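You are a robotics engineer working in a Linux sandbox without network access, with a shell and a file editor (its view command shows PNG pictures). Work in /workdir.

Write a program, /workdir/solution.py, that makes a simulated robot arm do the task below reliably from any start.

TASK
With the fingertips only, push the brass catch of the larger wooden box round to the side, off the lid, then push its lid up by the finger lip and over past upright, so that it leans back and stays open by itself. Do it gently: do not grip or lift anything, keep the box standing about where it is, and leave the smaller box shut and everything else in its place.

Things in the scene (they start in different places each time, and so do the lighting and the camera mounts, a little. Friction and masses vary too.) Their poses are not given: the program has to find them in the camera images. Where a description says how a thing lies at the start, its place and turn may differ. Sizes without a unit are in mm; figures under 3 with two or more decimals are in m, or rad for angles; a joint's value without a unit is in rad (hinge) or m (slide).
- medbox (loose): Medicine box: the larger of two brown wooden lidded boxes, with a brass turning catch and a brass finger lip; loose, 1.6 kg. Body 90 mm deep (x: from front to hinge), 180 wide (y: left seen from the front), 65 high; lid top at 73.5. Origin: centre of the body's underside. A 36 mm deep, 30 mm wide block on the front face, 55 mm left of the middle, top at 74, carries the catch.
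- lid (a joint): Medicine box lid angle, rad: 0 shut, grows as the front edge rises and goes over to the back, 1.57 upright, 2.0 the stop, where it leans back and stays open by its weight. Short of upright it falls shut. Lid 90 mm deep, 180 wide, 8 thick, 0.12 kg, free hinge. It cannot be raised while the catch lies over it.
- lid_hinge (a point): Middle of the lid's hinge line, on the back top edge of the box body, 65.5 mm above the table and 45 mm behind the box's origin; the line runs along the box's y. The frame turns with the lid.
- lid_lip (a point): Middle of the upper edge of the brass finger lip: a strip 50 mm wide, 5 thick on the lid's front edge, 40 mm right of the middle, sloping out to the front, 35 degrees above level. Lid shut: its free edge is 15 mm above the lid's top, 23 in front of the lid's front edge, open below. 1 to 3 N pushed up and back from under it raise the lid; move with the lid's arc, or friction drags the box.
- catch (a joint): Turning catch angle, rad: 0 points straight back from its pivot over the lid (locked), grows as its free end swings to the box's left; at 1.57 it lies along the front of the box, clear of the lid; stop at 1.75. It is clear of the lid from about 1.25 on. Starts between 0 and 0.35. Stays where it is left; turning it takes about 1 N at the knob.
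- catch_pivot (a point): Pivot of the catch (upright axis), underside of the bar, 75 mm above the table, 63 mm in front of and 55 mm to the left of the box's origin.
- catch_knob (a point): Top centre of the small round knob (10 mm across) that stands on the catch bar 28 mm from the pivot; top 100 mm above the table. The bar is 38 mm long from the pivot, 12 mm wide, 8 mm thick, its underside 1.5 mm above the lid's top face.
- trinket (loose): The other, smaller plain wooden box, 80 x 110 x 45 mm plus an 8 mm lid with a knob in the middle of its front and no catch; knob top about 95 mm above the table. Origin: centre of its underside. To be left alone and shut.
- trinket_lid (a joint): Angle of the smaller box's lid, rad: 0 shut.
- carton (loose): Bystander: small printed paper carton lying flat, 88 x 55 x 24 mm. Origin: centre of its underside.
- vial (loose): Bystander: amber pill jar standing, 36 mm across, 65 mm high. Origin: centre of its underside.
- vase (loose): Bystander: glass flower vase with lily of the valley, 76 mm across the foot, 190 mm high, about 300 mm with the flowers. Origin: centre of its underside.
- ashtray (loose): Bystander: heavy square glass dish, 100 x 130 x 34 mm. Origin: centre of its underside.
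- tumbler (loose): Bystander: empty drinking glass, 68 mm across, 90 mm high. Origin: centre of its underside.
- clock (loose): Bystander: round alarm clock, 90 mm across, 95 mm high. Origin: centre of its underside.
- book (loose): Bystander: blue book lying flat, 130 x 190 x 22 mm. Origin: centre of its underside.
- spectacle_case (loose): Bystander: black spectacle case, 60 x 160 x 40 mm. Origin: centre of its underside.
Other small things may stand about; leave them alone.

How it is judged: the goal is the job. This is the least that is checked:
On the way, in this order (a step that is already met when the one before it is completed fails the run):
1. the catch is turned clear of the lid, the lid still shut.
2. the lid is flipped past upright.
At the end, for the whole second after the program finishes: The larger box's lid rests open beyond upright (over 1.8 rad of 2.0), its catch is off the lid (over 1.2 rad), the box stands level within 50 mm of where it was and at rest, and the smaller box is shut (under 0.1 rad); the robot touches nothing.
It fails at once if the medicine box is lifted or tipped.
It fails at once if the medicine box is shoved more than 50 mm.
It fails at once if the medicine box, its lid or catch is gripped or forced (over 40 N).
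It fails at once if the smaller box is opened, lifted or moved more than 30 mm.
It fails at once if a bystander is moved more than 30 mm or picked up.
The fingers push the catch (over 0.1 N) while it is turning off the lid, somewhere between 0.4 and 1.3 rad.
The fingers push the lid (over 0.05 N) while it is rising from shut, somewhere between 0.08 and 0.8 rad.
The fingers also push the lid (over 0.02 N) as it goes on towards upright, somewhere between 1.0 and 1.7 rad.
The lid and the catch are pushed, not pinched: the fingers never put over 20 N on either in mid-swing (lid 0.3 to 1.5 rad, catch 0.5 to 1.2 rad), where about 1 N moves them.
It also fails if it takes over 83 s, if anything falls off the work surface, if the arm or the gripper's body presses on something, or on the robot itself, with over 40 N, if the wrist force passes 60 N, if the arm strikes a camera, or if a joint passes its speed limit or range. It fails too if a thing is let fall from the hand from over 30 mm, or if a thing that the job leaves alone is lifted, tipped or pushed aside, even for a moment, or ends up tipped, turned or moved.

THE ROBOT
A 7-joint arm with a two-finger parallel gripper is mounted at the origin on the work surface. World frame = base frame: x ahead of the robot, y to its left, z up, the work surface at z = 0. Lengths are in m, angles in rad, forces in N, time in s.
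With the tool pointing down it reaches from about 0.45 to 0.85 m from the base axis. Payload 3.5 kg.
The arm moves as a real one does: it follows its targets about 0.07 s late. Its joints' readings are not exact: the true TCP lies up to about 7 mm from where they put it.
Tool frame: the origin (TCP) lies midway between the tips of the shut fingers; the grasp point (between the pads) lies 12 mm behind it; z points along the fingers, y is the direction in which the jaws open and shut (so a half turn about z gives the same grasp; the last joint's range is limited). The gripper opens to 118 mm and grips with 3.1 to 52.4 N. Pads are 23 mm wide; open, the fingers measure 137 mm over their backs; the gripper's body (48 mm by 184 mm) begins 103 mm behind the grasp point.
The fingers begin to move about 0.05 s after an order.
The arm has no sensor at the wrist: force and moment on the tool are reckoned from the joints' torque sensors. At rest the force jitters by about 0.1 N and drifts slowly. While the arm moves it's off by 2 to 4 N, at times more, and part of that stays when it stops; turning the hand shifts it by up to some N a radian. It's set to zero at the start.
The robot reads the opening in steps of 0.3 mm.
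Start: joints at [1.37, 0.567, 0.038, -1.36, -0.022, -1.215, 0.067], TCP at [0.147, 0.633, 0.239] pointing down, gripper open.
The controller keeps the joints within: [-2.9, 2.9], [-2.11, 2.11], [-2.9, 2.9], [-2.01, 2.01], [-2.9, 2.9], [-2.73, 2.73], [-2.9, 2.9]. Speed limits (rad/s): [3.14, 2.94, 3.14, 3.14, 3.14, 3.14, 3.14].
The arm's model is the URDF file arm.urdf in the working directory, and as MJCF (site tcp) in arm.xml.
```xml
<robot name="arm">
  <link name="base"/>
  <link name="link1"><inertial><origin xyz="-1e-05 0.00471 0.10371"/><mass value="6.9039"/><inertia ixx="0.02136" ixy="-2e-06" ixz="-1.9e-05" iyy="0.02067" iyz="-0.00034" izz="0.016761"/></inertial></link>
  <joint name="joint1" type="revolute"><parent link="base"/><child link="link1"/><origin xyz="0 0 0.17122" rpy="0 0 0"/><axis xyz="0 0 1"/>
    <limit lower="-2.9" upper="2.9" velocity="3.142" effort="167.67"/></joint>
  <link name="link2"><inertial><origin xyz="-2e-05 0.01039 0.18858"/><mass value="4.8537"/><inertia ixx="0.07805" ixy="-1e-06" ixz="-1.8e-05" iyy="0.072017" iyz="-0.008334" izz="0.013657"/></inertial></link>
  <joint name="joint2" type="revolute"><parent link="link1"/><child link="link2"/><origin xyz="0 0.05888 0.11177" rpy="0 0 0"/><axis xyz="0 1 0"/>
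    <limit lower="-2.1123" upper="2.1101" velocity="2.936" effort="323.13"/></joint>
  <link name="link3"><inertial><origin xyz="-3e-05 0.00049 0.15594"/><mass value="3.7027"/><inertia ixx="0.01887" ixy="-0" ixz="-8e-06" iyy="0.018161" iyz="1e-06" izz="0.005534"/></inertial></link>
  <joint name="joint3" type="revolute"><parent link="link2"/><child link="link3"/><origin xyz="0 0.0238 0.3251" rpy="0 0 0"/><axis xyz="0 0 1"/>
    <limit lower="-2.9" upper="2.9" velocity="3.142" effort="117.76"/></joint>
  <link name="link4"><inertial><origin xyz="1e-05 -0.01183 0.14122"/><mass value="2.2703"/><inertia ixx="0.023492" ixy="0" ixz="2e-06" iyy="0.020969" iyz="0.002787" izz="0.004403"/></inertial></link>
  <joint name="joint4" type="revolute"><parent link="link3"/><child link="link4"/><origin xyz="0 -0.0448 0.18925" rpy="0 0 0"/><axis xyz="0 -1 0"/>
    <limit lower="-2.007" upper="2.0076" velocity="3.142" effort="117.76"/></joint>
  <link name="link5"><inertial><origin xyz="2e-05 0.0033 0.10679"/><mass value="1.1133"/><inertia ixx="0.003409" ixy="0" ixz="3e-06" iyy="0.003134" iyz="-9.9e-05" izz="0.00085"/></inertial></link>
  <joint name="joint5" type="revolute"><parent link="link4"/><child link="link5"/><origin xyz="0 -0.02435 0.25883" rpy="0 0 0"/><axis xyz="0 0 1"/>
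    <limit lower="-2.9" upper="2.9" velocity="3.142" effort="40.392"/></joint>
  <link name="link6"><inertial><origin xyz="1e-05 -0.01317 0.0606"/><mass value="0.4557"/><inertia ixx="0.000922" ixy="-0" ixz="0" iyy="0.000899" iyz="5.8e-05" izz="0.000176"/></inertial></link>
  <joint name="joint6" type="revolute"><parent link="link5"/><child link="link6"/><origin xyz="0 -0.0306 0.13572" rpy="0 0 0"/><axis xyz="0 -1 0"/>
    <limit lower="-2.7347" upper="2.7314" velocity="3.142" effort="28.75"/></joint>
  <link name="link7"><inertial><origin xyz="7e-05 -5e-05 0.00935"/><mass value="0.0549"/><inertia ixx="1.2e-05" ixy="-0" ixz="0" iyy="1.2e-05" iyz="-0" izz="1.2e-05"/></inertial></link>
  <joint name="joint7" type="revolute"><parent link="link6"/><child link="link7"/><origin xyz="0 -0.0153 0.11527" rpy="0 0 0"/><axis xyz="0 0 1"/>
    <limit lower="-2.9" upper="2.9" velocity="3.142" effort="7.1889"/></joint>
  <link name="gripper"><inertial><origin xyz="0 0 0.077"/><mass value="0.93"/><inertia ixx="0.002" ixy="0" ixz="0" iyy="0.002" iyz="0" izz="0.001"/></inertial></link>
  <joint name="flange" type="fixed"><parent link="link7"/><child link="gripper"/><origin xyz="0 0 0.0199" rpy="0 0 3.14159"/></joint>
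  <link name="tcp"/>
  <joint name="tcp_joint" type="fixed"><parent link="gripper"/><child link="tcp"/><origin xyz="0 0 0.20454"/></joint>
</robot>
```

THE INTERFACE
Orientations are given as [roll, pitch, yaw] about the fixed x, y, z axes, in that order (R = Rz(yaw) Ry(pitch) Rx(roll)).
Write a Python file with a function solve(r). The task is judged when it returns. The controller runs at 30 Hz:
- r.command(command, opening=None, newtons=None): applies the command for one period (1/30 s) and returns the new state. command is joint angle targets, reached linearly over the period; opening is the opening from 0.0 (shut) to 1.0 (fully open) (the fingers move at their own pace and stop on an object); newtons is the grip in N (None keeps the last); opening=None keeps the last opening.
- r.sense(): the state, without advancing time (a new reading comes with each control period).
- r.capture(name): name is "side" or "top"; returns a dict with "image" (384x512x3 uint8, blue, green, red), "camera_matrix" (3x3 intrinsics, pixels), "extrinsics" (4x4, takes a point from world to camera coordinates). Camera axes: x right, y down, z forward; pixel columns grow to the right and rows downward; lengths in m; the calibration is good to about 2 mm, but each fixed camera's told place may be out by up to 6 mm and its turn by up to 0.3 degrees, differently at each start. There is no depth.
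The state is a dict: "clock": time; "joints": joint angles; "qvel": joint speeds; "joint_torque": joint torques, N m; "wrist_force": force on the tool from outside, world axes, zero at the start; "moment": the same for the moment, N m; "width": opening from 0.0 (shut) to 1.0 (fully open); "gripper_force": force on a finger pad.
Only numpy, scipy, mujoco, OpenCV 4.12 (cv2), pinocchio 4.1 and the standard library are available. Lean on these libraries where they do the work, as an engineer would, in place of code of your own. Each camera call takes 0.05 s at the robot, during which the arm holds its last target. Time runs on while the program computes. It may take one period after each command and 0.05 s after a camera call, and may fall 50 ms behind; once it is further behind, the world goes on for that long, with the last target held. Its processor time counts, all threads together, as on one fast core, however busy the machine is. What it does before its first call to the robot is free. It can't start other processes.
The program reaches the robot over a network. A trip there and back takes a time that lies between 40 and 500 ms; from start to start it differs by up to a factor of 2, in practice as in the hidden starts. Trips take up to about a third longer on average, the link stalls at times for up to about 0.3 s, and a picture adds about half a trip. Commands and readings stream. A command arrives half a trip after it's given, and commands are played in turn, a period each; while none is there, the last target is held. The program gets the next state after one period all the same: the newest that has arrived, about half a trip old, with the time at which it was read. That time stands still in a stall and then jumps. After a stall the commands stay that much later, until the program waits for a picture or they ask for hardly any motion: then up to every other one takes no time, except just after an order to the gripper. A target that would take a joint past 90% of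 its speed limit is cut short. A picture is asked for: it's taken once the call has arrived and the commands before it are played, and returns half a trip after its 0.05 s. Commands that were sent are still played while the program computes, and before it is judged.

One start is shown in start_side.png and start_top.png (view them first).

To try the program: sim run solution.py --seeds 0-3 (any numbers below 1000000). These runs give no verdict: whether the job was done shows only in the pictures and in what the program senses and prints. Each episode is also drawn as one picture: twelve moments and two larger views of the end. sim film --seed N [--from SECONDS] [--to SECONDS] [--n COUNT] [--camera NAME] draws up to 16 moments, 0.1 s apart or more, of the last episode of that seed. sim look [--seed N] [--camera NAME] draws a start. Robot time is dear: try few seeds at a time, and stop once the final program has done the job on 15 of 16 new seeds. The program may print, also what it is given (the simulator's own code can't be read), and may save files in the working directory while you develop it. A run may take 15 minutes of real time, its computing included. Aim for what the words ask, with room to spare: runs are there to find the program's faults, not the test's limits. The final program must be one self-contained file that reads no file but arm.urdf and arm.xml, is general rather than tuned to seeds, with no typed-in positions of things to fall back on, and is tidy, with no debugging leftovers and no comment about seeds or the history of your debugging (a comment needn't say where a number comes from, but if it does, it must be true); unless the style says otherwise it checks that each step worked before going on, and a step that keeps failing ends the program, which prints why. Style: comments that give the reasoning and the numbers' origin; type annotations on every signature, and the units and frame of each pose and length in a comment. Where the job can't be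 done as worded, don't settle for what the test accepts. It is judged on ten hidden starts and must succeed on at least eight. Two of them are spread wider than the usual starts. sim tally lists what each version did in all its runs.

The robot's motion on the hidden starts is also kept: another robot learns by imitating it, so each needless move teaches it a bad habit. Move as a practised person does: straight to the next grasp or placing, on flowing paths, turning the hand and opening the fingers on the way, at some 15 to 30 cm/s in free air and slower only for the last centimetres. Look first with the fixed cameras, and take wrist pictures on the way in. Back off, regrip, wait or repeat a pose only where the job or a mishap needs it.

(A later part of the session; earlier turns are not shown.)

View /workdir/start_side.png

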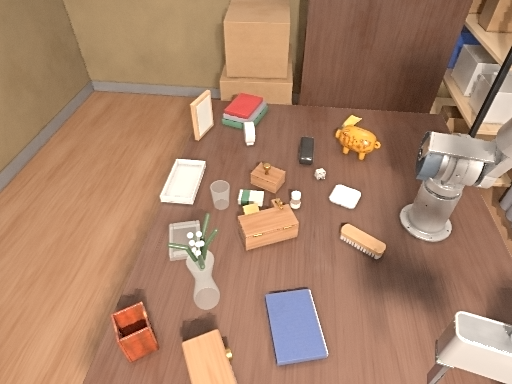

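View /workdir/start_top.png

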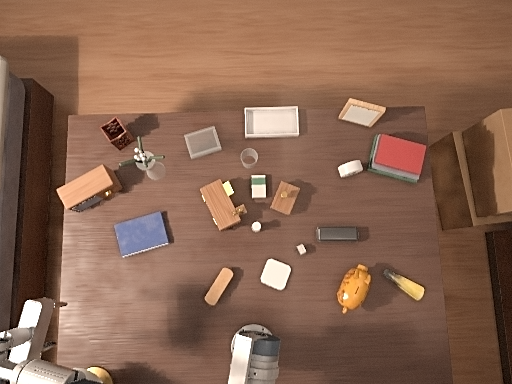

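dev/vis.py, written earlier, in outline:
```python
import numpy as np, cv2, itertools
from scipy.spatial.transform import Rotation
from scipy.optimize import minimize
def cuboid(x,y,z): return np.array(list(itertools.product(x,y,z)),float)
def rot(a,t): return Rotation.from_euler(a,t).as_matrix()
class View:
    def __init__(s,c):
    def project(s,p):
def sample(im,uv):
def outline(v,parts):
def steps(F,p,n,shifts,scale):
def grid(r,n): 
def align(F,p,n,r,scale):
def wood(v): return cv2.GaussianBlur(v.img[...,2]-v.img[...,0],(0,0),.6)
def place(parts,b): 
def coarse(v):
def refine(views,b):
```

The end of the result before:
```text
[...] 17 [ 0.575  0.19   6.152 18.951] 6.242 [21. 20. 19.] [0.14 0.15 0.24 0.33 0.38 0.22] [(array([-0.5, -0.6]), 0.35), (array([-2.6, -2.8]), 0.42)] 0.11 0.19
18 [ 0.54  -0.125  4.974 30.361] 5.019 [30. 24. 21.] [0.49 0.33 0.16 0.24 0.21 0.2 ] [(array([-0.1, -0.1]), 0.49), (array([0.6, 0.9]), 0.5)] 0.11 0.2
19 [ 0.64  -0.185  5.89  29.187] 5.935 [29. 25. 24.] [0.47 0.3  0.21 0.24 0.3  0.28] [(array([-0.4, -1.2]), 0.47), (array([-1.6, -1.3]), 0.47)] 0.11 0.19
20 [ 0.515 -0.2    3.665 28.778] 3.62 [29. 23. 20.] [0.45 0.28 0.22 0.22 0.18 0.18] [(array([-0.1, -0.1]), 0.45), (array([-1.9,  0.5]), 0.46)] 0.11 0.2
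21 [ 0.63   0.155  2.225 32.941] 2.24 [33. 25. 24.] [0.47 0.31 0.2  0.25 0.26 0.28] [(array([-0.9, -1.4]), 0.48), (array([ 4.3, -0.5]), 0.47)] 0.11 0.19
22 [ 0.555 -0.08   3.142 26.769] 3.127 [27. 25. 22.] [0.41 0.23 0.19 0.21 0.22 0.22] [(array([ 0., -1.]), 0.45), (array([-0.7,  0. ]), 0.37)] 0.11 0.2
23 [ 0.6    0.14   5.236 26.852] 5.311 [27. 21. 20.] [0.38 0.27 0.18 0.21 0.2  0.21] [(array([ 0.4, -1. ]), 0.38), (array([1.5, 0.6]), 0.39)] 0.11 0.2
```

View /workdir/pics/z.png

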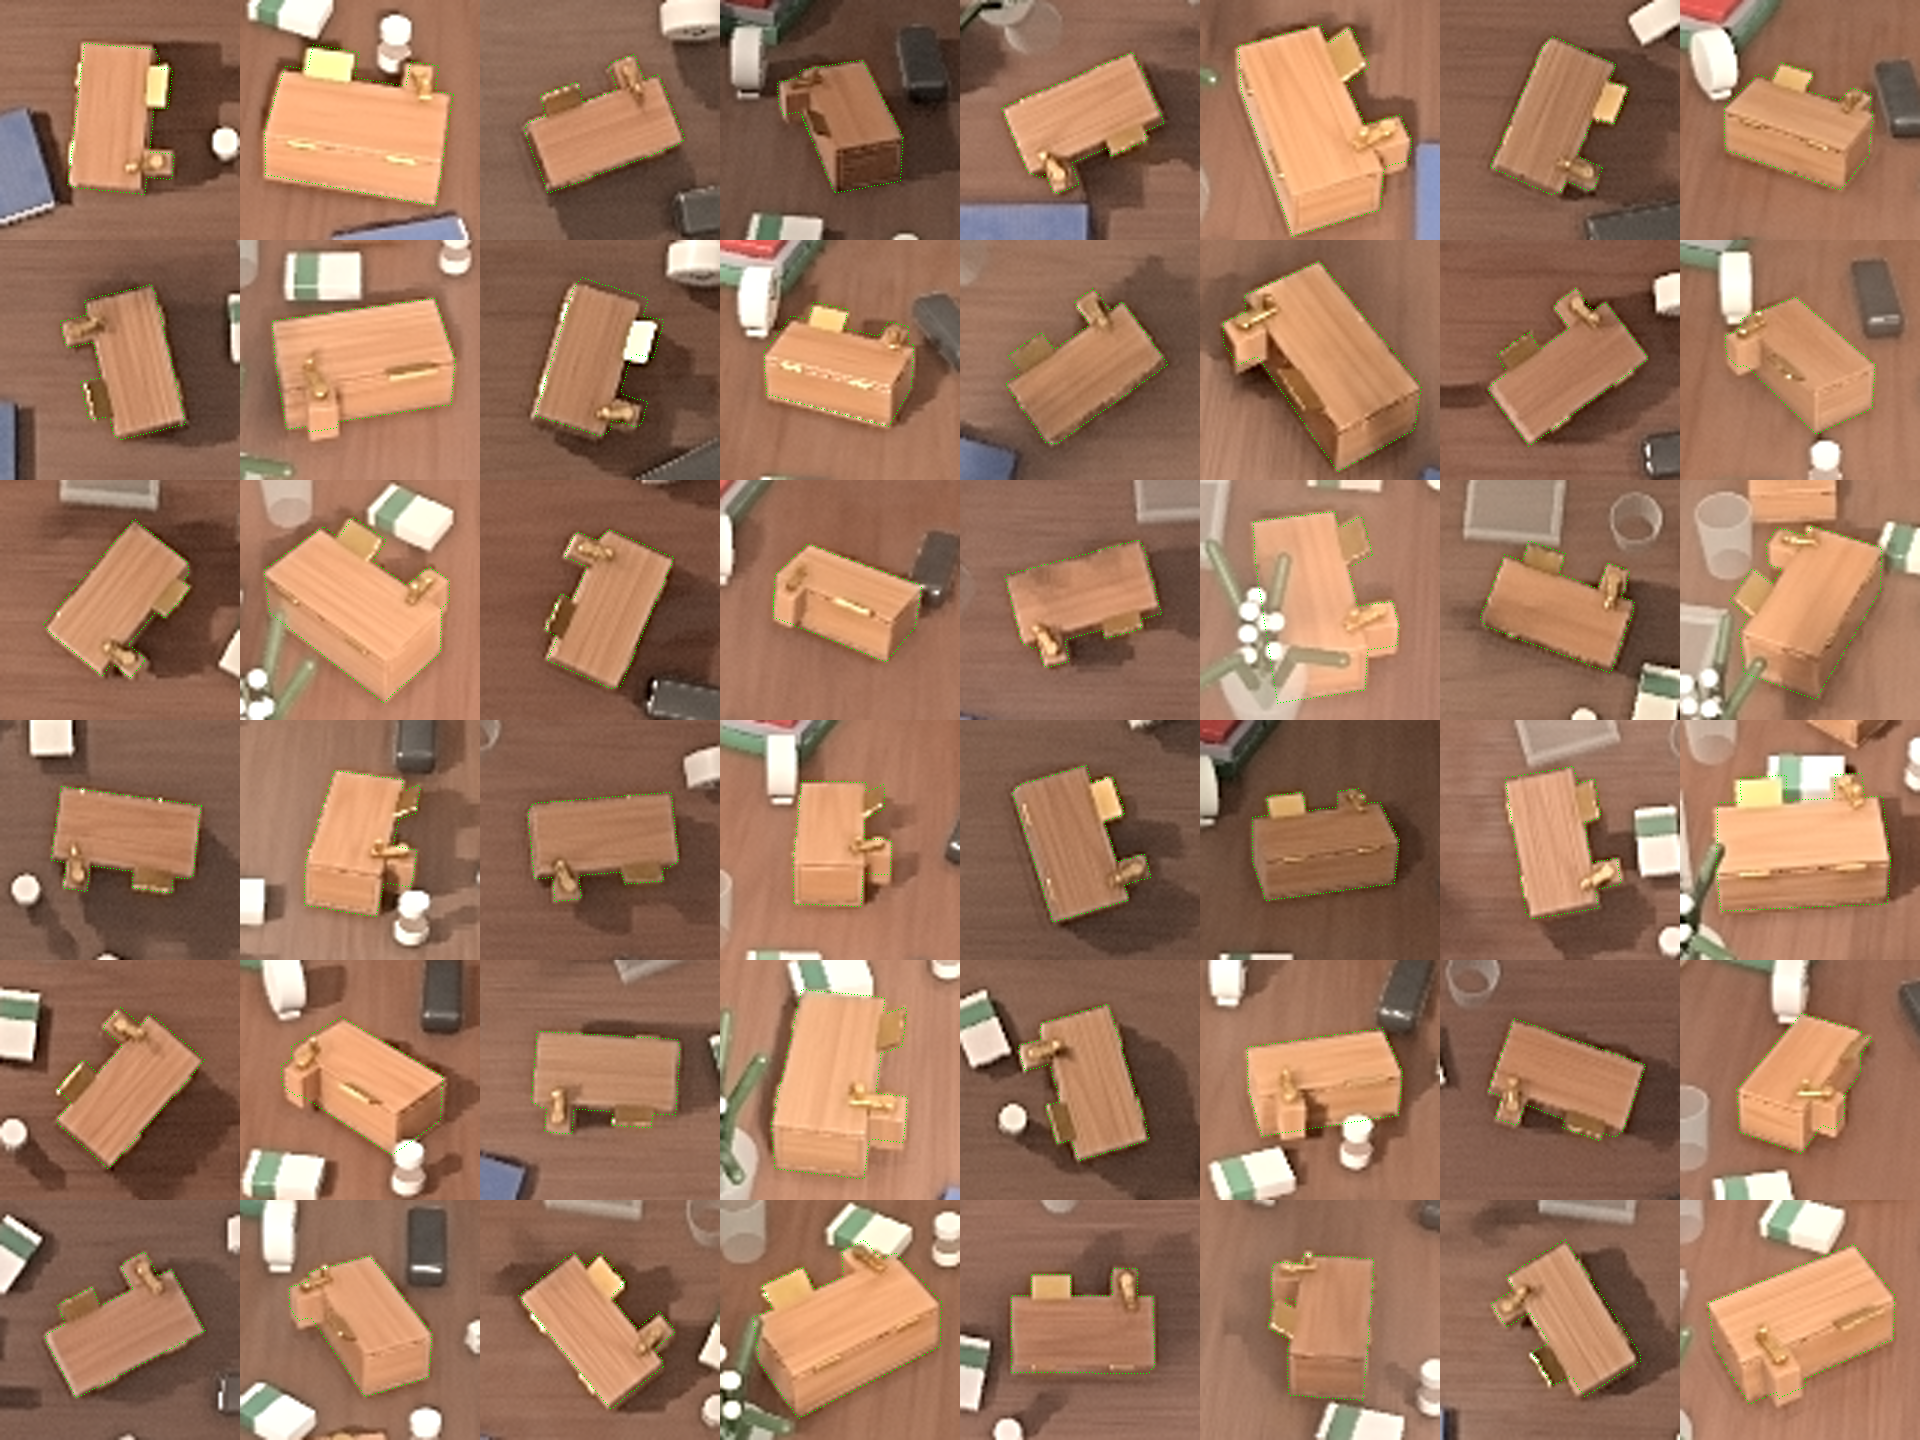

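```bash
cd /workdir/dev; cat > phys.py <<'E'
import numpy as np, mujoco, itertools
from vis import rot,cuboid
from scipy.spatial.transform import Rotation
c=np.array([.014,0,-.0025])@rot('y',np.radians(35)).T+[-.068-.045,-.04,.0885-.0655]
XML=f'''<mujoco><option timestep=".002" cone="elliptic" impratio="5" integrator="implicitfast"/><default><geom solref=".006 1" friction=".4"/></default><worldbody><geom type="plane" size="1 1 1"/>
<body name="box"><freejoint/><geom name="body" type="box" size=".045 .09 .0325" pos="0 0 .0325" mass="1.6"/><geom name="block" type="box" size=".018 .015 .025" pos="-.0635 .055 .049" mass=".01"/>
<body pos=".045 0 .0655"><joint name="lid" axis="0 1 0" range="0 114.6" damping=".002"/><geom name="lid" type="box" size=".045 .09 .004" pos="-.045 0 .004" mass=".11"/><geom name="lip" type="box" size=".016 .025 .0025" pos="{c[0]+.0016} {c[1]} {c[2]-.0011}" euler="0 35 0" mass=".015"/></body></body>
<body name="m" mocap="true"/><body name="f"><freejoint/><geom name="f" type="box" size=".0115 .0095 .055" pos="0 0 -.055" mass="3" priority="1"/></body></worldbody>
<equality><weld body1="m" body2="f" solref=".01 1" solimp=".99 .99 .001"/></equality></mujoco>'''
m=mujoco.MjModel.from_xml_string(XML);d=mujoco.MjData(m)
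H=np.array([.045,0,.0655])
def frame(T,psi):
    z=np.array([np.sin(T)*np.cos(psi),np.sin(T)*np.sin(psi),-np.cos(T)]);y=np.array([-np.sin(psi),np.cos(psi),0]);return np.c_[np.cross(y,z),y,z]
def path(T,psi,P):
    R=frame(T,psi);tip=cuboid((-.0115,.0115),(-.0095,.0095),(0,))@R.T
    A=R@[.0115*np.sign(R[2,0]),0,0]
    a=np.array([-.045-P['gap']-(tip[:,0].max()-A[0]),-.04-P['side']*np.sin(psi),P['z']])
    pts=[]
    for s in np.linspace(1,0,15): pts.append(a-A-R[:,2]*.05*s)
    r=a-H
    for ph in np.linspace(0,P['end'],60):
        rr=r.copy();rr[[0,2]]*=1+P['grow']/.1*min(1,ph/.4)
        pts.append(H+rot('y',ph)@rr-A)
    return R,np.array(pts)
def run(R,pts,err,mu):
    mujoco.mj_resetData(m,d);m.geom('f').friction[0]=mu;q=Rotation.from_matrix(R).as_quat(scalar_first=True)
    pts=pts+err;d.mocap_quat[0]=q;d.mocap_pos[0]=pts[0];d.qpos[8:11]=pts[0];d.qpos[11:]=q
    fm=0;fb=0;f=np.zeros(6);early=0;last=0;F=0;fi=m.geom('f').id;bi=m.geom('body').id
    for i in range(len(pts)-1):
        for k in range(4):
            d.mocap_pos[0]=pts[i]+(pts[i+1]-pts[i])*k/4
            mujoco.mj_step(m,d,4);t=0
            for j,g in enumerate(d.contact.geom):
                if fi in g:
                    mujoco.mj_contactForce(m,d,j,f);t+=np.linalg.norm(f[:3])
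                    if bi in g: fb=1
                    last=d.qpos[7]
            F+=.2*(t-F);fm=max(fm,F)
        if i==13: early=d.qpos[7]
    mujoco.mj_step(m,d,400)
    return d.qpos[7],fm,fb,np.linalg.norm(d.qpos[:2]),early,last
if __name__=='__main__':
  import sys
  P=dict(gap=.009,side=.010,z=.064,end=1.75,grow=.002);P.update(eval('dict(%s)'%sys.argv[1]));e=float(sys.argv[2])
  for T in(35,45):
    for psi in(0,30,60,90,105):
        R,pts=path(np.radians(T),np.radians(psi),P)
        res=np.array([run(R,pts,np.array(er)*e,mu) for er in [(0,0,0)]+list(itertools.product((-1,1),repeat=3)) for mu in(.4,1.2)])
        print(T,psi,'open',(res[:,0]>1.9).sum(),'/18 F nom',res[:2,1].round(1),'max',res[:,1].max().round(1),'body',res[:,2].sum(),'shift',(res[:,3].max()*1e3).round(1),'early',res[:,4].max().round(2),'last',res[:,5].min().round(2),'low',round(pts[14,2]-.0115*np.sin(np.radians(T)),3))
E
time python3 phys.py "" .004 > a.txt & python3 phys.py "grow=.005" .004 >b.txt &  python3 phys.py "grow=.0,z=.068,side=.013" .004 >c.txt; wait; tail -n 20 a.txt b.txt c.txt
```

```text
==> a.txt <==
35 0 open 9 /18 F nom [17.8 42.7] max 45.2 body 0.0 shift 23.2 early -0.0 last -0.08 low 0.051
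35 30 open 8 /18 F nom [16.3 41.7] max 50.8 body 0.0 shift 25.2 early -0.0 last -0.21 low 0.051
35 60 open 6 /18 F nom [41.2 40.7] max 52.2 body 0.0 shift 24.2 early -0.0 last -0.11 low 0.051
35 90 open 13 /18 F nom [ 9.2 26.7] max 41.3 body 0.0 shift 14.6 early -0.0 last -0.04 low 0.051
35 105 open 7 /18 F nom [35.6 42.3] max 504.9 body 4.0 shift 18.9 early -0.0 last -0.11 low 0.051
45 0 open 16 /18 F nom [0.7 2.3] max 33.5 body 0.0 shift 19.6 early -0.0 last -0.05 low 0.048
45 30 open 16 /18 F nom [0.5 1.1] max 41.2 body 0.0 shift 21.4 early -0.0 last -0.05 low 0.048
45 60 open 15 /18 F nom [ 0.8 10.5] max 35.8 body 0.0 shift 21.8 early 0.01 last -0.12 low 0.048
45 90 open 16 /18 F nom [ 9.7 24.2] max 48.6 body 0.0 shift 16.8 early -0.0 last -0.02 low 0.048
45 105 open 7 /18 F nom [14.9 33.2] max 2277.4 body 6.0 shift 25.8 early -0.0 last -0.18 low 0.048

==> b.txt <==
35 0 open 9 /18 F nom [17.8 42.7] max 45.2 body 0.0 shift 19.7 early -0.0 last -0.12 low 0.051
35 30 open 7 /18 F nom [16.3 41.7] max 50.8 body 0.0 shift 22.9 early -0.0 last -0.21 low 0.051
35 60 open 6 /18 F nom [41.2 40.7] max 52.2 body 0.0 shift 20.9 early -0.0 last -0.2 low 0.051
35 90 open 12 /18 F nom [ 9.2 26.7] max 41.3 body 0.0 shift 14.7 early -0.0 last -0.06 low 0.051
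35 105 open 5 /18 F nom [35.6 42.3] max 504.9 body 4.0 shift 18.9 early -0.0 last -0.11 low 0.051
45 0 open 16 /18 F nom [0.8 2.1] max 33.5 body 0.0 shift 19.6 early -0.0 last -0.1 low 0.048
45 30 open 16 /18 F nom [0.8 0.8] max 41.2 body 0.0 shift 21.4 early -0.0 last -0.07 low 0.048
45 60 open 14 /18 F nom [ 0.8 10.5] max 35.8 body 0.0 shift 21.7 early 0.01 last -0.13 low 0.048
45 90 open 14 /18 F nom [ 9.7 24.2] max 26.9 body 0.0 shift 16.5 early -0.0 last -0.04 low 0.048
45 105 open 7 /18 F nom [14.9 33.2] max 2277.4 body 6.0 shift 25.3 early -0.0 last -0.18 low 0.048

==> c.txt <==
35 0 open 7 /18 F nom [23.9 37. ] max 48.1 body 0.0 shift 67.8 early -0.0 last -0.04 low 0.055
35 30 open 4 /18 F nom [36.4 36.5] max 47.4 body 0.0 shift 58.6 early -0.0 last -0.12 low 0.055
35 60 open 5 /18 F nom [36.8 36. ] max 137.8 body 0.0 shift 46.0 early -0.0 last -0.04 low 0.055
35 90 open 12 /18 F nom [13.  20.8] max 34.1 body 0.0 shift 14.2 early -0.0 last -0.04 low 0.055
35 105 open 7 /18 F nom [26.6 33.2] max 232.0 body 2.0 shift 16.8 early -0.0 last -0.12 low 0.055
45 0 open 12 /18 F nom [13.1 32.3] max 34.1 body 0.0 shift 51.1 early -0.0 last -0.13 low 0.052
45 30 open 10 /18 F nom [ 6.6 33.8] max 71.6 body 0.0 shift 67.7 early -0.0 last -0.03 low 0.052
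45 60 open 14 /18 F nom [ 4.8 11.2] max 46.1 body 0.0 shift 19.6 early 0.02 last -0.03 low 0.052
45 90 open 15 /18 F nom [11.4 17.5] max 24.4 body 0.0 shift 19.9 early -0.0 last 0.01 low 0.052
45 105 open 10 /18 F nom [14.8 57.3] max 1215.2 body 4.0 shift 19.9 early -0.0 last -0.04 low 0.052

real	0m5.078s
user	0m5.077s
sys	0m0.072s
```

```bash
cd /workdir/dev; python3 - <<'E'
s=open('phys.py').read()
s=s.replace("    pts=[]\n","""    a[2]=0
    U=np.array(list(itertools.product(np.linspace(0,.028,8),np.linspace(-.025,.025,26),(-.005,))))@rot('y',np.radians(35)).T+[-.068,-.04,.0885]
    L=(U-a)*[1,1,0];n=R[:,0]*np.sign(R[2,0]);h=np.array([np.cos(psi),np.sin(psi),0])
    k=(abs(L@R[:,1])<.0095+.004)&(L@h<.004)
    a[2]=(U[k,2]+np.minimum(L[k]@h,0)/np.tan(T)).min()-P['clear']/np.sin(T)
    pts=[]
""").replace("z=.064","clear=.006").replace("(0,30,60,90,105)","(0,30,45,60,75,90)").replace("in(35,45)","in(40,50)")
s=s.replace("F+=.2*(t-F);fm=max(fm,F)","F+=.2*(t-F)\n            if F>fm: fm=F;at=d.qpos[7]").replace("early,last\n","early,last,at\n").replace("early=0;","early=0;at=0;").replace("'body',res","'at',res[res[:,1].argmax(),6].round(2),'body',res")
open('phys.py','w').write(s)
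E
time python3 phys.py "" .004 > a.txt & python3 phys.py "grow=.006" .004 >b.txt &  python3 phys.py "gap=.012,grow=0" .004 >c.txt &  python3 phys.py "gap=.012,grow=0.004" .004 >d.txt; wait; tail -n 20 [a-d].txt
```

```text
==> a.txt <==

==> b.txt <==

==> c.txt <==

==> d.txt <==
Traceback (most recent call last):
  File "/workdir/dev/phys.py", line 53, in <module>
    R,pts=path(np.radians(T),np.radians(psi),P)
          ~~~~^^^^^^^^^^^^^^^^^^^^^^^^^^^^^^^^^
  File "/workdir/dev/phys.py", line 17, in path
    a=np.array([-.045-P['gap']-(tip[:,0].max()-A[0]),-.04-P['side']*np.sin(psi),P['z']])
                                                                                ~^^^^^
KeyError: 'z'
Traceback (most recent call last):
  File "/workdir/dev/phys.py", line 53, in <module>
    R,pts=path(np.radians(T),np.radians(psi),P)
          ~~~~^^^^^^^^^^^^^^^^^^^^^^^^^^^^^^^^^
  File "/workdir/dev/phys.py", line 17, in path
    a=np.array([-.045-P['gap']-(tip[:,0].max()-A[0]),-.04-P['side']*np.sin(psi),P['z']])
                                                                                ~^^^^^
KeyError: 'z'
Traceback (most recent call last):
  File "/workdir/dev/phys.py", line 53, in <module>
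    R,pts=path(np.radians(T),np.radians(psi),P)
          ~~~~^^^^^^^^^^^^^^^^^^^^^^^^^^^^^^^^^
  File "/workdir/dev/phys.py", line 17, in path
    a=np.array([-.045-P['gap']-(tip[:,0].max()-A[0]),-.04-P['side']*np.sin(psi),P['z']])
                                                                                ~^^^^^
KeyError: 'z'
Traceback (most recent call last):
  File "/workdir/dev/phys.py", line 53, in <module>
    R,pts=path(np.radians(T),np.radians(psi),P)
          ~~~~^^^^^^^^^^^^^^^^^^^^^^^^^^^^^^^^^
  File "/workdir/dev/phys.py", line 17, in path
    a=np.array([-.045-P['gap']-(tip[:,0].max()-A[0]),-.04-P['side']*np.sin(psi),P['z']])
                                                                                ~^^^^^
KeyError: 'z'

real	0m0.742s
user	0m0.677s
sys	0m0.069s
```

```bash
cd /workdir/dev; sed -i "s/P\['z'\]/0/" phys.py
python3 phys.py "" .004 > a.txt & python3 phys.py "grow=.006" .004 >b.txt &  python3 phys.py "gap=.012,grow=0" .004 >c.txt &  python3 phys.py "gap=.012,grow=0.004" .004 >d.txt; wait; tail -n 20 [a-d].txt
```

```text
==> a.txt <==
40 0 open 18 /18 F nom [0.7 2.4] max 4.6 at 0.44 body 0.0 shift 0.0 early -0.0 last 1.4 low 0.04
40 30 open 18 /18 F nom [0.8 0.8] max 2.7 at 0.46 body 0.0 shift 0.0 early -0.0 last 1.45 low 0.036
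40 45 open 17 /18 F nom [1.  1.6] max 35.1 at -0.18 body 0.0 shift 21.2 early -0.0 last 1.38 low 0.037
40 60 open 18 /18 F nom [1.1 2.4] max 5.2 at 0.01 body 0.0 shift 1.5 early 0.01 last 1.47 low 0.037
40 75 open 18 /18 F nom [0.9 3.2] max 10.4 at -0.0 body 0.0 shift 1.6 early -0.0 last 1.44 low 0.034
40 90 open 18 /18 F nom [1.  3.8] max 4.4 at 0.08 body 0.0 shift 2.2 early -0.0 last 1.4 low 0.029
50 0 open 18 /18 F nom [0.7 2.4] max 4.5 at 0.56 body 0.0 shift 0.1 early -0.0 last 1.43 low 0.045
50 30 open 18 /18 F nom [0.6 1. ] max 3.2 at 0.26 body 0.0 shift 0.0 early -0.0 last 1.47 low 0.042
50 45 open 18 /18 F nom [0.6 0.8] max 12.4 at -0.0 body 0.0 shift 2.5 early -0.0 last 1.44 low 0.041
50 60 open 18 /18 F nom [0.6 0.8] max 11.1 at -0.0 body 0.0 shift 1.5 early 0.0 last 1.44 low 0.04
50 75 open 16 /18 F nom [0.5 1.1] max 107.1 at 1.6 body 0.0 shift 2.0 early -0.0 last 1.45 low 0.037
50 90 open 18 /18 F nom [1.1 2.4] max 55.4 at 1.42 body 0.0 shift 3.6 early -0.0 last 1.41 low 0.033

==> b.txt <==
40 0 open 18 /18 F nom [0.8 2.1] max 3.9 at 0.31 body 0.0 shift 0.0 early -0.0 last 1.41 low 0.04
40 30 open 18 /18 F nom [0.7 1. ] max 2.4 at 0.38 body 0.0 shift 0.0 early -0.0 last 1.43 low 0.036
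40 45 open 17 /18 F nom [0.6 1.6] max 35.1 at -0.18 body 0.0 shift 21.2 early -0.0 last 0.05 low 0.037
40 60 open 18 /18 F nom [0.7 2.3] max 5.2 at 0.01 body 0.0 shift 1.5 early 0.01 last 1.47 low 0.037
40 75 open 18 /18 F nom [0.9 2.4] max 10.4 at -0.0 body 0.0 shift 1.6 early -0.0 last 1.43 low 0.034
40 90 open 18 /18 F nom [1.  3.6] max 4.8 at 0.22 body 0.0 shift 2.3 early -0.0 last 1.41 low 0.029
50 0 open 18 /18 F nom [0.7 2.1] max 4.0 at 0.36 body 0.0 shift 0.0 early -0.0 last 1.4 low 0.045
50 30 open 18 /18 F nom [0.8 0.8] max 2.6 at 0.24 body 0.0 shift 0.0 early -0.0 last 1.46 low 0.042
50 45 open 18 /18 F nom [0.8 0.8] max 12.4 at -0.0 body 0.0 shift 2.5 early -0.0 last 1.46 low 0.041
50 60 open 18 /18 F nom [0.7 1.1] max 11.1 at -0.0 body 0.0 shift 1.5 early 0.0 last 1.43 low 0.04
50 75 open 18 /18 F nom [0.7 1.2] max 4.1 at -0.0 body 0.0 shift 2.0 early -0.0 last 1.44 low 0.037
50 90 open 18 /18 F nom [0.7 2.3] max 4.7 at -0.02 body 0.0 shift 3.6 early -0.0 last 1.43 low 0.033

==> c.txt <==
40 0 open 18 /18 F nom [0.7 2.4] max 5.3 at 0.34 body 0.0 shift 0.0 early -0.0 last 1.39 low 0.044
40 30 open 18 /18 F nom [0.7 0.8] max 2.7 at 0.43 body 0.0 shift 0.0 early -0.0 last 1.47 low 0.039
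40 45 open 18 /18 F nom [0.6 1.4] max 37.1 at -0.15 body 0.0 shift 20.2 early -0.0 last 1.4 low 0.039
40 60 open 18 /18 F nom [0.7 1.9] max 13.2 at -0.04 body 0.0 shift 4.8 early -0.0 last 1.44 low 0.039
40 75 open 18 /18 F nom [0.7 2.6] max 6.0 at -0.01 body 0.0 shift 1.6 early -0.0 last 1.45 low 0.036
40 90 open 18 /18 F nom [1.3 3.4] max 6.0 at -0.03 body 0.0 shift 3.2 early -0.0 last 1.45 low 0.031
50 0 open 18 /18 F nom [0.8 2.5] max 4.7 at 0.35 body 0.0 shift 0.1 early -0.0 last 1.36 low 0.047
50 30 open 18 /18 F nom [0.6 1.3] max 3.6 at 0.28 body 0.0 shift 0.0 early -0.0 last 1.45 low 0.044
50 45 open 18 /18 F nom [0.6 0.9] max 16.0 at -0.07 body 0.0 shift 12.7 early -0.0 last 1.44 low 0.043
50 60 open 18 /18 F nom [0.6 1.2] max 11.4 at -0.0 body 0.0 shift 2.0 early 0.0 last 1.46 low 0.042
50 75 open 16 /18 F nom [0.6 1.1] max 28.3 at 1.53 body 0.0 shift 2.4 early -0.0 last 1.43 low 0.039
50 90 open 18 /18 F nom [0.6 1.9] max 12.0 at 1.33 body 0.0 shift 4.7 early -0.0 last 1.42 low 0.035

==> d.txt <==
40 0 open 18 /18 F nom [0.8 2. ] max 3.7 at 0.57 body 0.0 shift 0.0 early -0.0 last 1.39 low 0.044
40 30 open 18 /18 F nom [0.8 0.7] max 2.8 at 0.37 body 0.0 shift 0.0 early -0.0 last 1.42 low 0.039
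40 45 open 17 /18 F nom [0.8 0.7] max 37.1 at -0.15 body 0.0 shift 20.2 early -0.0 last 0.05 low 0.039
40 60 open 18 /18 F nom [0.7 1.9] max 13.2 at -0.04 body 0.0 shift 4.8 early -0.0 last 1.47 low 0.039
40 75 open 18 /18 F nom [0.8 3.5] max 6.0 at -0.01 body 0.0 shift 1.6 early -0.0 last 1.44 low 0.036
40 90 open 18 /18 F nom [1.  3.2] max 6.0 at -0.03 body 0.0 shift 3.2 early -0.0 last 1.4 low 0.031
50 0 open 18 /18 F nom [0.7 2. ] max 3.7 at 0.54 body 0.0 shift 0.0 early -0.0 last 1.41 low 0.047
50 30 open 18 /18 F nom [0.6 1.2] max 2.5 at 0.26 body 0.0 shift 0.0 early -0.0 last 1.43 low 0.044
50 45 open 18 /18 F nom [0.7 0.7] max 16.0 at -0.07 body 0.0 shift 12.7 early -0.0 last 1.47 low 0.043
50 60 open 18 /18 F nom [0.9 0.8] max 11.4 at -0.0 body 0.0 shift 2.0 early 0.0 last 1.42 low 0.042
50 75 open 18 /18 F nom [1.  1.2] max 1.6 at 1.26 body 0.0 shift 2.4 early -0.0 last 1.45 low 0.039
50 90 open 18 /18 F nom [0.8 1.4] max 8.4 at -0.03 body 0.0 shift 4.7 early -0.0 last 1.36 low 0.035
```

```bash
cd /workdir/dev; cat > geo.py <<'E'
from vis import *
import pickle
D=[]
for s in range(24):
    d=pickle.load(open(f'../data/s{s}.pk','rb'));V=[View(d['top']),View(d['side'])]
    R=[(refine(V,(c[0],c[1],c[2]+f)),c) for c in coarse(V[0]) for f in(0,np.pi)]
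    (sc,a,res),c=max(R,key=lambda t:t[0][0])
    if s!=5:
      for v,(sh,w) in zip(V,res): D.append((v,wood(v),(c[0],c[1],a),sh))
def sc(dx=0,dz=0,bz=.04,w=0,g=0):
    parts=[BODY+np.sign(BODY)*[g,g,0],cuboid((-.081,-.045),(.04,.07),(bz,.074)),cuboid((0,.032),(-.025-w,.025+w),(-.005,0))@rot('y',np.radians(35)).T+[-.068+dx,-.04,.0885+dz]]
    return round(float(sum(steps(F,*outline(v,place(parts,b)),sh[None],25.).sum() for v,F,b,sh in D)))
print([(b,sc(bz=b)) for b in(0,.01,.02,.025,.03,.035,.04,.05)])
print([(b,sc(g=b)) for b in(-.001,-.0005,0,.0005,.001)])
for dz in(-.004,-.002,0,.002,.004): print(dz,[sc(dx,dz) for dx in(-.002,0,.001,.002,.003,.004)])
E
python3 geo.py
```

```text
[(0, 3319), (0.01, 3360), (0.02, 3403), (0.025, 3413), (0.03, 3412), (0.035, 3402), (0.04, 3382), (0.05, 3358)]
[(-0.001, 3422), (-0.0005, 3407), (0, 3382), (0.0005, 3346), (0.001, 3302)]
-0.004 [3374, 3368, 3366, 3356, 3349, 3338]
-0.002 [3386, 3376, 3372, 3360, 3351, 3339]
0 [3382, 3382, 3378, 3365, 3353, 3340]
0.002 [3380, 3383, 3382, 3369, 3355, 3340]
0.004 [3375, 3378, 3375, 3368, 3358, 3344]
```

```bash
cd /workdir/dev; cat > tune.py <<'E'
import phys,sys
from phys import *
from multiprocessing import Pool
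def path(T,psi,P):
    R=frame(T,psi);F=np.array(list(itertools.product((-.0115,.0115),(-.0095,.0095),np.linspace(-.06,0,13))))@R.T
    A=R@[.0115*np.sign(R[2,0]),0,0];F-=A
    a=np.array([-.045-P['gap']-F[F[:,2]<.02,0].max(),-.04-P['side']*np.sin(psi),0])
    U=np.array(list(itertools.product(np.linspace(0,.028,8),np.linspace(-.025,.025,26),(-.005,))))@rot('y',np.radians(35)).T+[-.068,-.04,.0885]
    L=(U-a)*[1,1,0];h=np.array([np.cos(psi),np.sin(psi),0])
    k=(abs(L@R[:,1])<.0095+.007)&(L@h<.004)
    a[2]=(U[k,2]+np.minimum(L[k]@h,0)/np.tan(T)).min()-P['clear']/np.sin(T)
    pts=[a-A-R[:,2]*.05*s for s in np.linspace(1,0,15)]
    r=a-H
    for ph in np.linspace(0,P['end'],60):
        rr=r.copy();rr[[0,2]]*=1+P['grow']/.1*min(1,ph/.4)
        pts.append(H+rot('y',ph)@rr-A+[0,P['drift']*np.sin(psi)*min(1,ph/.8),0])
    return R,np.array(pts)
E_=[(0,0,0)]+list(itertools.product((-1,1),repeat=3))
def ev(a):
    T,psi,P,e=a
    R,pts=path(np.radians(T),np.radians(psi),P)
    res=np.array([run(R,pts,np.array(er)*e,mu) for er in E_ for mu in(.4,1.2)])
    return (res[:,0]>1.9).sum(),res[:,1].max(),res[:,3].max()*1e3,pts[14,2]-.0115*np.sin(np.radians(T))
if __name__=='__main__':
  with Pool(4) as p:
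   for mod in sys.argv[1:]:
    P=dict(gap=.010,side=.012,clear=.007,end=1.8,grow=.005,drift=0);P.update(eval('dict(%s)'%mod));print(mod)
    for T in(40,50,60):
        print(T,' | '.join('%2d %5.1fN %4.1fmm z%.3f'%r for r in p.map(ev,[(T,psi,P,.004) for psi in(0,30,45,60,75,90,100)])))
E
python3 tune.py "" "grow=.008" "grow=.002" "side=.015" "side=.009" "gap=.008,grow=.007" "gap=.012"
```

```text

40 18   3.6N  0.0mm z0.040 | 18   3.1N  0.0mm z0.036 | 18   4.4N  2.1mm z0.037 | 18   2.3N  0.0mm z0.037 | 18   3.9N  0.1mm z0.034 | 18   4.4N  0.4mm z0.029 | 14   7.3N  0.7mm z0.028
50 18   4.5N  0.0mm z0.044 | 18   3.4N  0.0mm z0.042 | 18  13.4N  0.0mm z0.041 | 18   2.2N  0.0mm z0.039 | 18   2.3N  0.0mm z0.036 | 18   3.1N  0.0mm z0.033 | 18   7.6N  0.2mm z0.035
60 18   5.9N  0.0mm z0.043 | 18  80.1N  0.1mm z0.043 | 18   2.6N  0.0mm z0.040 | 14  52.8N  0.1mm z0.040 | 18   3.5N  0.0mm z0.037 | 18   3.7N  0.0mm z0.035 | 18   8.7N  0.6mm z0.038
grow=.008
40 18   3.3N  0.0mm z0.040 | 18   3.0N  0.0mm z0.036 | 18   4.4N  2.1mm z0.037 | 18   3.1N  0.0mm z0.037 | 18   3.6N  0.1mm z0.034 | 18   4.6N  0.4mm z0.029 | 10  11.2N  5.3mm z0.028
50 18   3.5N  0.0mm z0.044 | 18   2.1N  0.0mm z0.042 | 18   2.5N  0.0mm z0.041 | 18   1.9N  0.0mm z0.039 | 18   1.6N  0.0mm z0.036 | 18   2.4N  0.0mm z0.033 | 10  10.1N  4.4mm z0.035
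60 18   3.1N  0.0mm z0.043 | 18 354.6N  0.0mm z0.043 | 18   2.2N  0.0mm z0.040 | 18   2.0N  0.0mm z0.040 | 18   2.2N  0.0mm z0.037 | 18   3.1N  0.0mm z0.035 | 14  13.1N 10.7mm z0.038
grow=.002
40 18   5.2N  0.0mm z0.040 | 18   2.5N  0.0mm z0.036 | 18   4.4N  2.1mm z0.037 | 18   3.5N  0.0mm z0.037 | 18   3.4N  0.1mm z0.034 | 18   5.1N  0.3mm z0.029 | 18   4.6N  0.6mm z0.028
50 18   4.3N  0.0mm z0.044 | 18   3.0N  0.0mm z0.042 | 18   3.1N  0.0mm z0.041 | 18 198.9N  0.0mm z0.039 | 18   2.1N  0.0mm z0.036 | 18   3.5N  0.0mm z0.033 | 18   3.4N  0.0mm z0.035
60 18   5.4N  0.1mm z0.043 | 18   3.5N  0.0mm z0.043 | 18   3.4N  0.0mm z0.040 | 18   3.0N  0.0mm z0.040 | 18   3.2N  0.0mm z0.037 | 18   5.5N  0.0mm z0.035 | 18   4.0N  0.0mm z0.038
side=.015
40 18   3.6N  0.0mm z0.040 | 18   2.1N  0.0mm z0.037 | 18   4.9N  1.8mm z0.039 | 18   2.9N  0.0mm z0.040 | 18   3.4N  0.1mm z0.037 | 18   4.9N  0.3mm z0.033 | 14   6.7N  0.7mm z0.032
50 18   4.5N  0.0mm z0.044 | 18   3.4N  0.0mm z0.042 | 16  25.4N  0.0mm z0.042 | 18   2.1N  0.0mm z0.040 | 18   2.2N  0.0mm z0.038 | 18   3.5N  0.0mm z0.035 | 14   8.0N  0.4mm z0.038
60 18   5.9N  0.0mm z0.043 | 18  79.8N  0.1mm z0.043 | 18   2.6N  0.0mm z0.040 | 14  67.5N  0.1mm z0.040 | 18   2.6N  0.0mm z0.039 | 18   4.0N  0.0mm z0.037 | 18  10.0N  1.1mm z0.040
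side=.009
40 18   3.6N  0.0mm z0.040 | 18   2.1N  0.0mm z0.035 | 18   3.9N  1.6mm z0.035 | 18   3.6N  0.0mm z0.035 | 18   3.7N  0.1mm z0.031 | 18   4.4N  0.4mm z0.026 | 15   8.1N  1.2mm z0.025
50 18   4.5N  0.0mm z0.044 | 18   3.4N  0.0mm z0.041 | 18   2.6N  0.0mm z0.040 | 18   2.0N  0.0mm z0.037 | 18   2.3N  0.0mm z0.035 | 18   2.6N  0.0mm z0.030 | 18   7.2N  0.1mm z0.033
60 18   5.9N  0.0mm z0.043 | 18  80.4N  0.1mm z0.043 | 18   2.6N  0.0mm z0.040 | 14  29.8N  0.0mm z0.039 | 18   3.2N  0.0mm z0.037 | 18   4.4N  0.0mm z0.033 | 18   8.0N  0.3mm z0.036
gap=.008,grow=.007
40 18   3.8N  0.0mm z0.037 | 18   2.5N  0.0mm z0.034 | 18   2.1N  0.8mm z0.035 | 18   2.8N  0.0mm z0.036 | 18   3.2N  0.1mm z0.033 | 18   4.7N  0.4mm z0.027 | 14   7.6N  0.9mm z0.028
50 18   3.9N  0.0mm z0.043 | 18   2.5N  0.0mm z0.040 | 18   2.6N  0.0mm z0.039 | 18   2.0N  0.0mm z0.037 | 18   2.1N  0.0mm z0.035 | 18   3.1N  0.0mm z0.031 | 16   8.9N  1.1mm z0.033
60 18   5.9N  0.0mm z0.043 | 18  53.8N  0.1mm z0.040 | 18   3.0N  0.0mm z0.040 | 14  35.2N  0.0mm z0.038 | 18   2.8N  0.0mm z0.037 | 18   4.0N  0.0mm z0.033 | 18  10.3N  1.6mm z0.036
gap=.012
40 18   3.5N  0.0mm z0.042 | 18   2.1N  0.0mm z0.038 | 18   3.5N  2.0mm z0.039 | 18   2.5N  0.0mm z0.039 | 18   4.6N  0.1mm z0.035 | 18   4.5N  0.4mm z0.029 | 14  10.6N  4.7mm z0.031
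50 18   3.6N  0.0mm z0.046 | 18   3.2N  0.0mm z0.043 | 18   2.4N  0.0mm z0.042 | 18   1.9N  0.0mm z0.041 | 18   1.9N  0.0mm z0.038 | 18   2.9N  0.0mm z0.033 | 14   9.9N  5.3mm z0.035
60 18  45.6N  0.0mm z0.045 | 18   3.2N  0.0mm z0.043 | 16  68.4N  0.1mm z0.043 | 18   2.1N  0.0mm z0.042 | 18   1.8N  0.0mm z0.039 | 18   3.0N  0.0mm z0.035 | 18  10.8N  3.8mm z0.040
```

```bash
cd /workdir/dev; cat > t2.py <<'E'
from tune import *
import phys
P=dict(gap=.010,side=.012,clear=.007,end=1.8,grow=.005,drift=0)
for T,psi in((60,60),(60,30),(50,45)):
  R,pts=path(np.radians(T),np.radians(psi),P)
  for er in E_:
    for mu in(.4,1.2):
        r=run(R,pts,np.array(er)*.004,mu)
        if r[1]>8 or r[0]<1.9: print(T,psi,er,mu,np.round(r,3))
E
python3 t2.py
# same, with mesh fingers
sed -i 's|<worldbody>|<asset><mesh name="fm" vertex="-.0115 -.0095 0 .0115 -.0095 0 -.0115 .0095 0 .0115 .0095 0 -.0115 -.0115 -.11 .0115 -.0115 -.11 -.0115 .0115 -.11 .0115 .0115 -.11"/></asset><worldbody>|; s|type="box" size=".0115 .0095 .055" pos="0 0 -.055"|type="mesh" mesh="fm"|' phys.py; python3 tune.py "" "grow=.006,gap=.009,side=.011"
```

```text
60 60 (-1, -1, -1) 0.4 [ 1.7520e+00  5.2328e+01  0.0000e+00  0.0000e+00 -3.0000e-03  1.7220e+00
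  1.7220e+00]
60 60 (-1, -1, -1) 1.2 [ 1.7520e+00  5.2841e+01  0.0000e+00  0.0000e+00 -3.0000e-03  1.7210e+00
  1.7210e+00]
60 60 (-1, 1, -1) 0.4 [ 1.7670e+00  3.6613e+01  0.0000e+00  0.0000e+00 -3.0000e-03  1.7450e+00
  1.6570e+00]
60 60 (-1, 1, -1) 1.2 [ 1.7660e+00  3.6204e+01  0.0000e+00  0.0000e+00 -3.0000e-03  1.7450e+00
  1.6670e+00]
60 30 (0, 0, 0) 0.4 [ 2.0020e+00  8.0089e+01  0.0000e+00  0.0000e+00 -3.0000e-03  1.7240e+00
  1.7240e+00]
60 30 (0, 0, 0) 1.2 [ 2.0020e+00  7.9027e+01  0.0000e+00  0.0000e+00 -3.0000e-03  1.7240e+00
  1.7240e+00]
50 45 (-1, -1, -1) 0.4 [ 2.0020e+00  1.3392e+01  0.0000e+00  0.0000e+00 -3.0000e-03  1.6610e+00
  1.6610e+00]

40 18   4.1N  0.0mm z0.040 | 18   2.1N  0.0mm z0.036 | 18   3.9N  2.3mm z0.037 | 18   3.0N  0.0mm z0.037 | 18   3.8N  0.1mm z0.034 | 18   4.0N  0.4mm z0.029 | 14   6.8N  0.8mm z0.028
50 18   4.5N  0.0mm z0.044 | 18   3.4N  0.0mm z0.042 | 17  11.3N  0.0mm z0.041 | 18   2.0N  0.0mm z0.039 | 18   2.2N  0.0mm z0.036 | 18   2.9N  0.0mm z0.033 | 18   7.3N  0.1mm z0.035
60 18   5.7N  0.0mm z0.043 | 18  51.7N  0.0mm z0.043 | 18   2.6N  0.0mm z0.040 | 14  47.9N  0.1mm z0.040 | 18   3.7N  0.0mm z0.037 | 18   4.1N  0.0mm z0.035 | 18   8.4N  0.6mm z0.038
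grow=.006,gap=.009,side=.011
40 18   3.8N  0.0mm z0.039 | 18   2.6N  0.0mm z0.035 | 18   3.3N  1.4mm z0.036 | 18   2.8N  0.0mm z0.036 | 18   4.5N  0.1mm z0.032 | 18   4.3N  0.4mm z0.026 | 14   7.2N  0.9mm z0.027
50 18   3.8N  0.0mm z0.043 | 18   3.4N  0.0mm z0.041 | 18   2.6N  0.0mm z0.040 | 18   2.0N  0.0mm z0.038 | 18   2.5N  0.0mm z0.035 | 18   3.5N  0.0mm z0.030 | 18   8.2N  0.8mm z0.032
60 18   5.8N  0.0mm z0.043 | 18  35.9N  0.0mm z0.040 | 18   2.6N  0.0mm z0.040 | 14  34.5N  0.0mm z0.039 | 18   2.9N  0.0mm z0.036 | 18   4.2N  0.0mm z0.032 | 18   8.3N  0.5mm z0.038
```

```bash
cd /workdir/dev; cat > t2.py <<'E'
from tune import *
P=dict(gap=.010,side=.012,clear=.007,end=1.8,grow=.005,drift=0)
R,pts=path(np.radians(60),np.radians(60),P)
r=run(R,pts,np.array((-1,-1,-1))*.004,.4)
print(r,d.qpos[8:11])
for c in d.contact: print(m.geom(c.geom[0]).name,m.geom(c.geom[1]).name,c.pos.round(4),c.frame[:3].round(2),c.dist)
print(m.jnt_range, d.qpos[7])
E
python3 t2.py
```

```text
(np.float64(1.7518734317699585), np.float64(47.50742477032616), 0, np.float64(6.1022377140843606e-05), np.float64(-0.0030549010667280294), np.float64(1.7216812661691496), np.float64(1.7216812661691496)) [ 0.05753696 -0.05937197  0.16364474]
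 body [-0.0451 -0.09   -0.    ] [0. 0. 1.] -2.7760081623091903e-05
 body [ 0.0449 -0.09   -0.    ] [0. 0. 1.] -5.501099293800382e-05
 body [-0.045  0.09  -0.   ] [0. 0. 1.] -7.773722769804925e-07
 body [ 0.045  0.09  -0.   ] [0. 0. 1.] -2.802828359189241e-05
lid f [ 0.0612 -0.068   0.1538] [-0. -0.  1.] -0.0003209567143380491
[[0.         0.        ]
 [0.         2.00014732]
 [0.         0.        ]] 1.7518734317699585
```

```bash
cd /workdir/dev; sed -i "s|1+P\['grow'\]/.1\*min(1,ph/.4)|1+(P['grow']*min(1,ph/.4)+P['late']*max(0,(ph-1.2)/.6)**2)/.1|; s|drift=0);|drift=0,late=0);|" tune.py; python3 tune.py "late=.008" "drift=.012" "late=.008,drift=.012,grow=.004" "late=.008,drift=.012,grow=.002" "late=.008,drift=.012,grow=.004,end=1.9"
```

```text
late=.008
40 18   4.1N  0.0mm z0.040 | 18   2.1N  0.0mm z0.036 | 18   3.9N  2.3mm z0.037 | 18   3.0N  0.0mm z0.037 | 14   3.8N  0.1mm z0.034 | 14   4.0N  0.4mm z0.029 |  6   6.8N  0.8mm z0.028
50 18   4.5N  0.0mm z0.044 | 18   3.4N  0.0mm z0.042 | 18   2.6N  0.0mm z0.041 | 18   2.0N  0.0mm z0.039 | 18   2.2N  0.0mm z0.036 | 18   2.4N  0.0mm z0.033 | 14   7.3N  0.1mm z0.035
60 18   4.0N  0.0mm z0.043 | 18   3.4N  0.0mm z0.043 | 18   2.6N  0.0mm z0.040 | 18   2.1N  0.0mm z0.040 | 18   1.8N  0.0mm z0.037 | 18   3.2N  0.0mm z0.035 | 18   8.4N  0.6mm z0.038
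drift=.012
40 18   4.1N  0.0mm z0.040 | 18   2.5N  0.0mm z0.036 | 18   4.8N  2.3mm z0.037 | 18   6.1N  0.6mm z0.037 | 18   6.4N  1.9mm z0.034 | 18   6.7N  3.8mm z0.029 | 18   8.0N  4.3mm z0.028
50 18   4.5N  0.0mm z0.044 | 18   2.5N  0.0mm z0.042 | 18   2.3N  0.0mm z0.041 | 18   2.4N  0.1mm z0.039 | 18   4.5N  0.3mm z0.036 | 18   6.3N  1.5mm z0.033 | 18   9.5N  3.2mm z0.035
60 18   5.7N  0.0mm z0.043 | 18  52.1N  0.0mm z0.043 | 18   2.4N  0.0mm z0.040 | 14  25.7N  0.0mm z0.040 | 18   3.6N  0.0mm z0.037 | 18   4.8N  0.2mm z0.035 | 18   9.8N  3.9mm z0.038
late=.008,drift=.012,grow=.004
40 18   4.9N  0.0mm z0.040 | 18   2.4N  0.0mm z0.036 | 18   4.2N  2.3mm z0.037 | 18   6.9N  0.8mm z0.037 | 18   7.2N  2.2mm z0.034 | 18   8.0N  3.9mm z0.029 | 12   7.6N  4.8mm z0.028
50 18   4.7N  0.0mm z0.044 | 18   2.3N  0.0mm z0.042 | 18   2.4N  0.0mm z0.041 | 18   5.1N  0.1mm z0.039 | 18   4.7N  0.3mm z0.036 | 18   6.8N  1.4mm z0.033 | 18   8.3N  2.3mm z0.035
60 18   4.7N  0.0mm z0.043 | 18   2.5N  0.0mm z0.043 | 18   2.5N  0.0mm z0.040 | 18   2.4N  0.0mm z0.040 | 18   3.5N  0.0mm z0.037 | 18   6.1N  0.3mm z0.035 | 18   9.5N  2.8mm z0.038
late=.008,drift=.012,grow=.002
40 18   5.1N  0.0mm z0.040 | 18   2.9N  0.0mm z0.036 | 18   4.6N  2.3mm z0.037 | 18   6.3N  1.2mm z0.037 | 18   7.4N  2.4mm z0.034 | 18   7.9N  4.3mm z0.029 | 16   7.0N  4.9mm z0.028
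50 18   4.7N  0.0mm z0.044 | 18   2.8N  0.0mm z0.042 | 18   2.6N  0.0mm z0.041 | 18   4.3N  0.1mm z0.039 | 18   6.2N  0.6mm z0.036 | 18   6.6N  2.1mm z0.033 | 18   8.0N  3.6mm z0.035
60 18   4.5N  0.1mm z0.043 | 18   2.7N  0.0mm z0.043 | 18   2.6N  0.0mm z0.040 | 18   3.0N  0.0mm z0.040 | 18   3.6N  0.1mm z0.037 | 18   6.3N  0.6mm z0.035 | 18   7.6N  1.9mm z0.038
late=.008,drift=.012,grow=.004,end=1.9
40 18   4.6N  0.0mm z0.040 | 18   2.9N  0.0mm z0.036 | 18   5.7N  2.3mm z0.037 | 18   5.5N  0.8mm z0.037 | 18   6.9N  2.0mm z0.034 | 18   7.2N  4.0mm z0.029 | 12   7.4N  4.4mm z0.028
50 18   4.2N  0.0mm z0.044 | 18   2.8N  0.0mm z0.042 | 18   2.7N  0.0mm z0.041 | 18   3.3N  0.1mm z0.039 | 18   5.3N  0.3mm z0.036 | 18   6.9N  1.5mm z0.033 | 18   7.5N  2.3mm z0.035
60 18   4.1N  0.0mm z0.043 | 18   2.3N  0.0mm z0.043 | 18   2.6N  0.0mm z0.040 | 18   2.7N  0.0mm z0.040 | 18   3.1N  0.0mm z0.037 | 18   5.2N  0.3mm z0.035 | 18   8.5N  3.0mm z0.038
```

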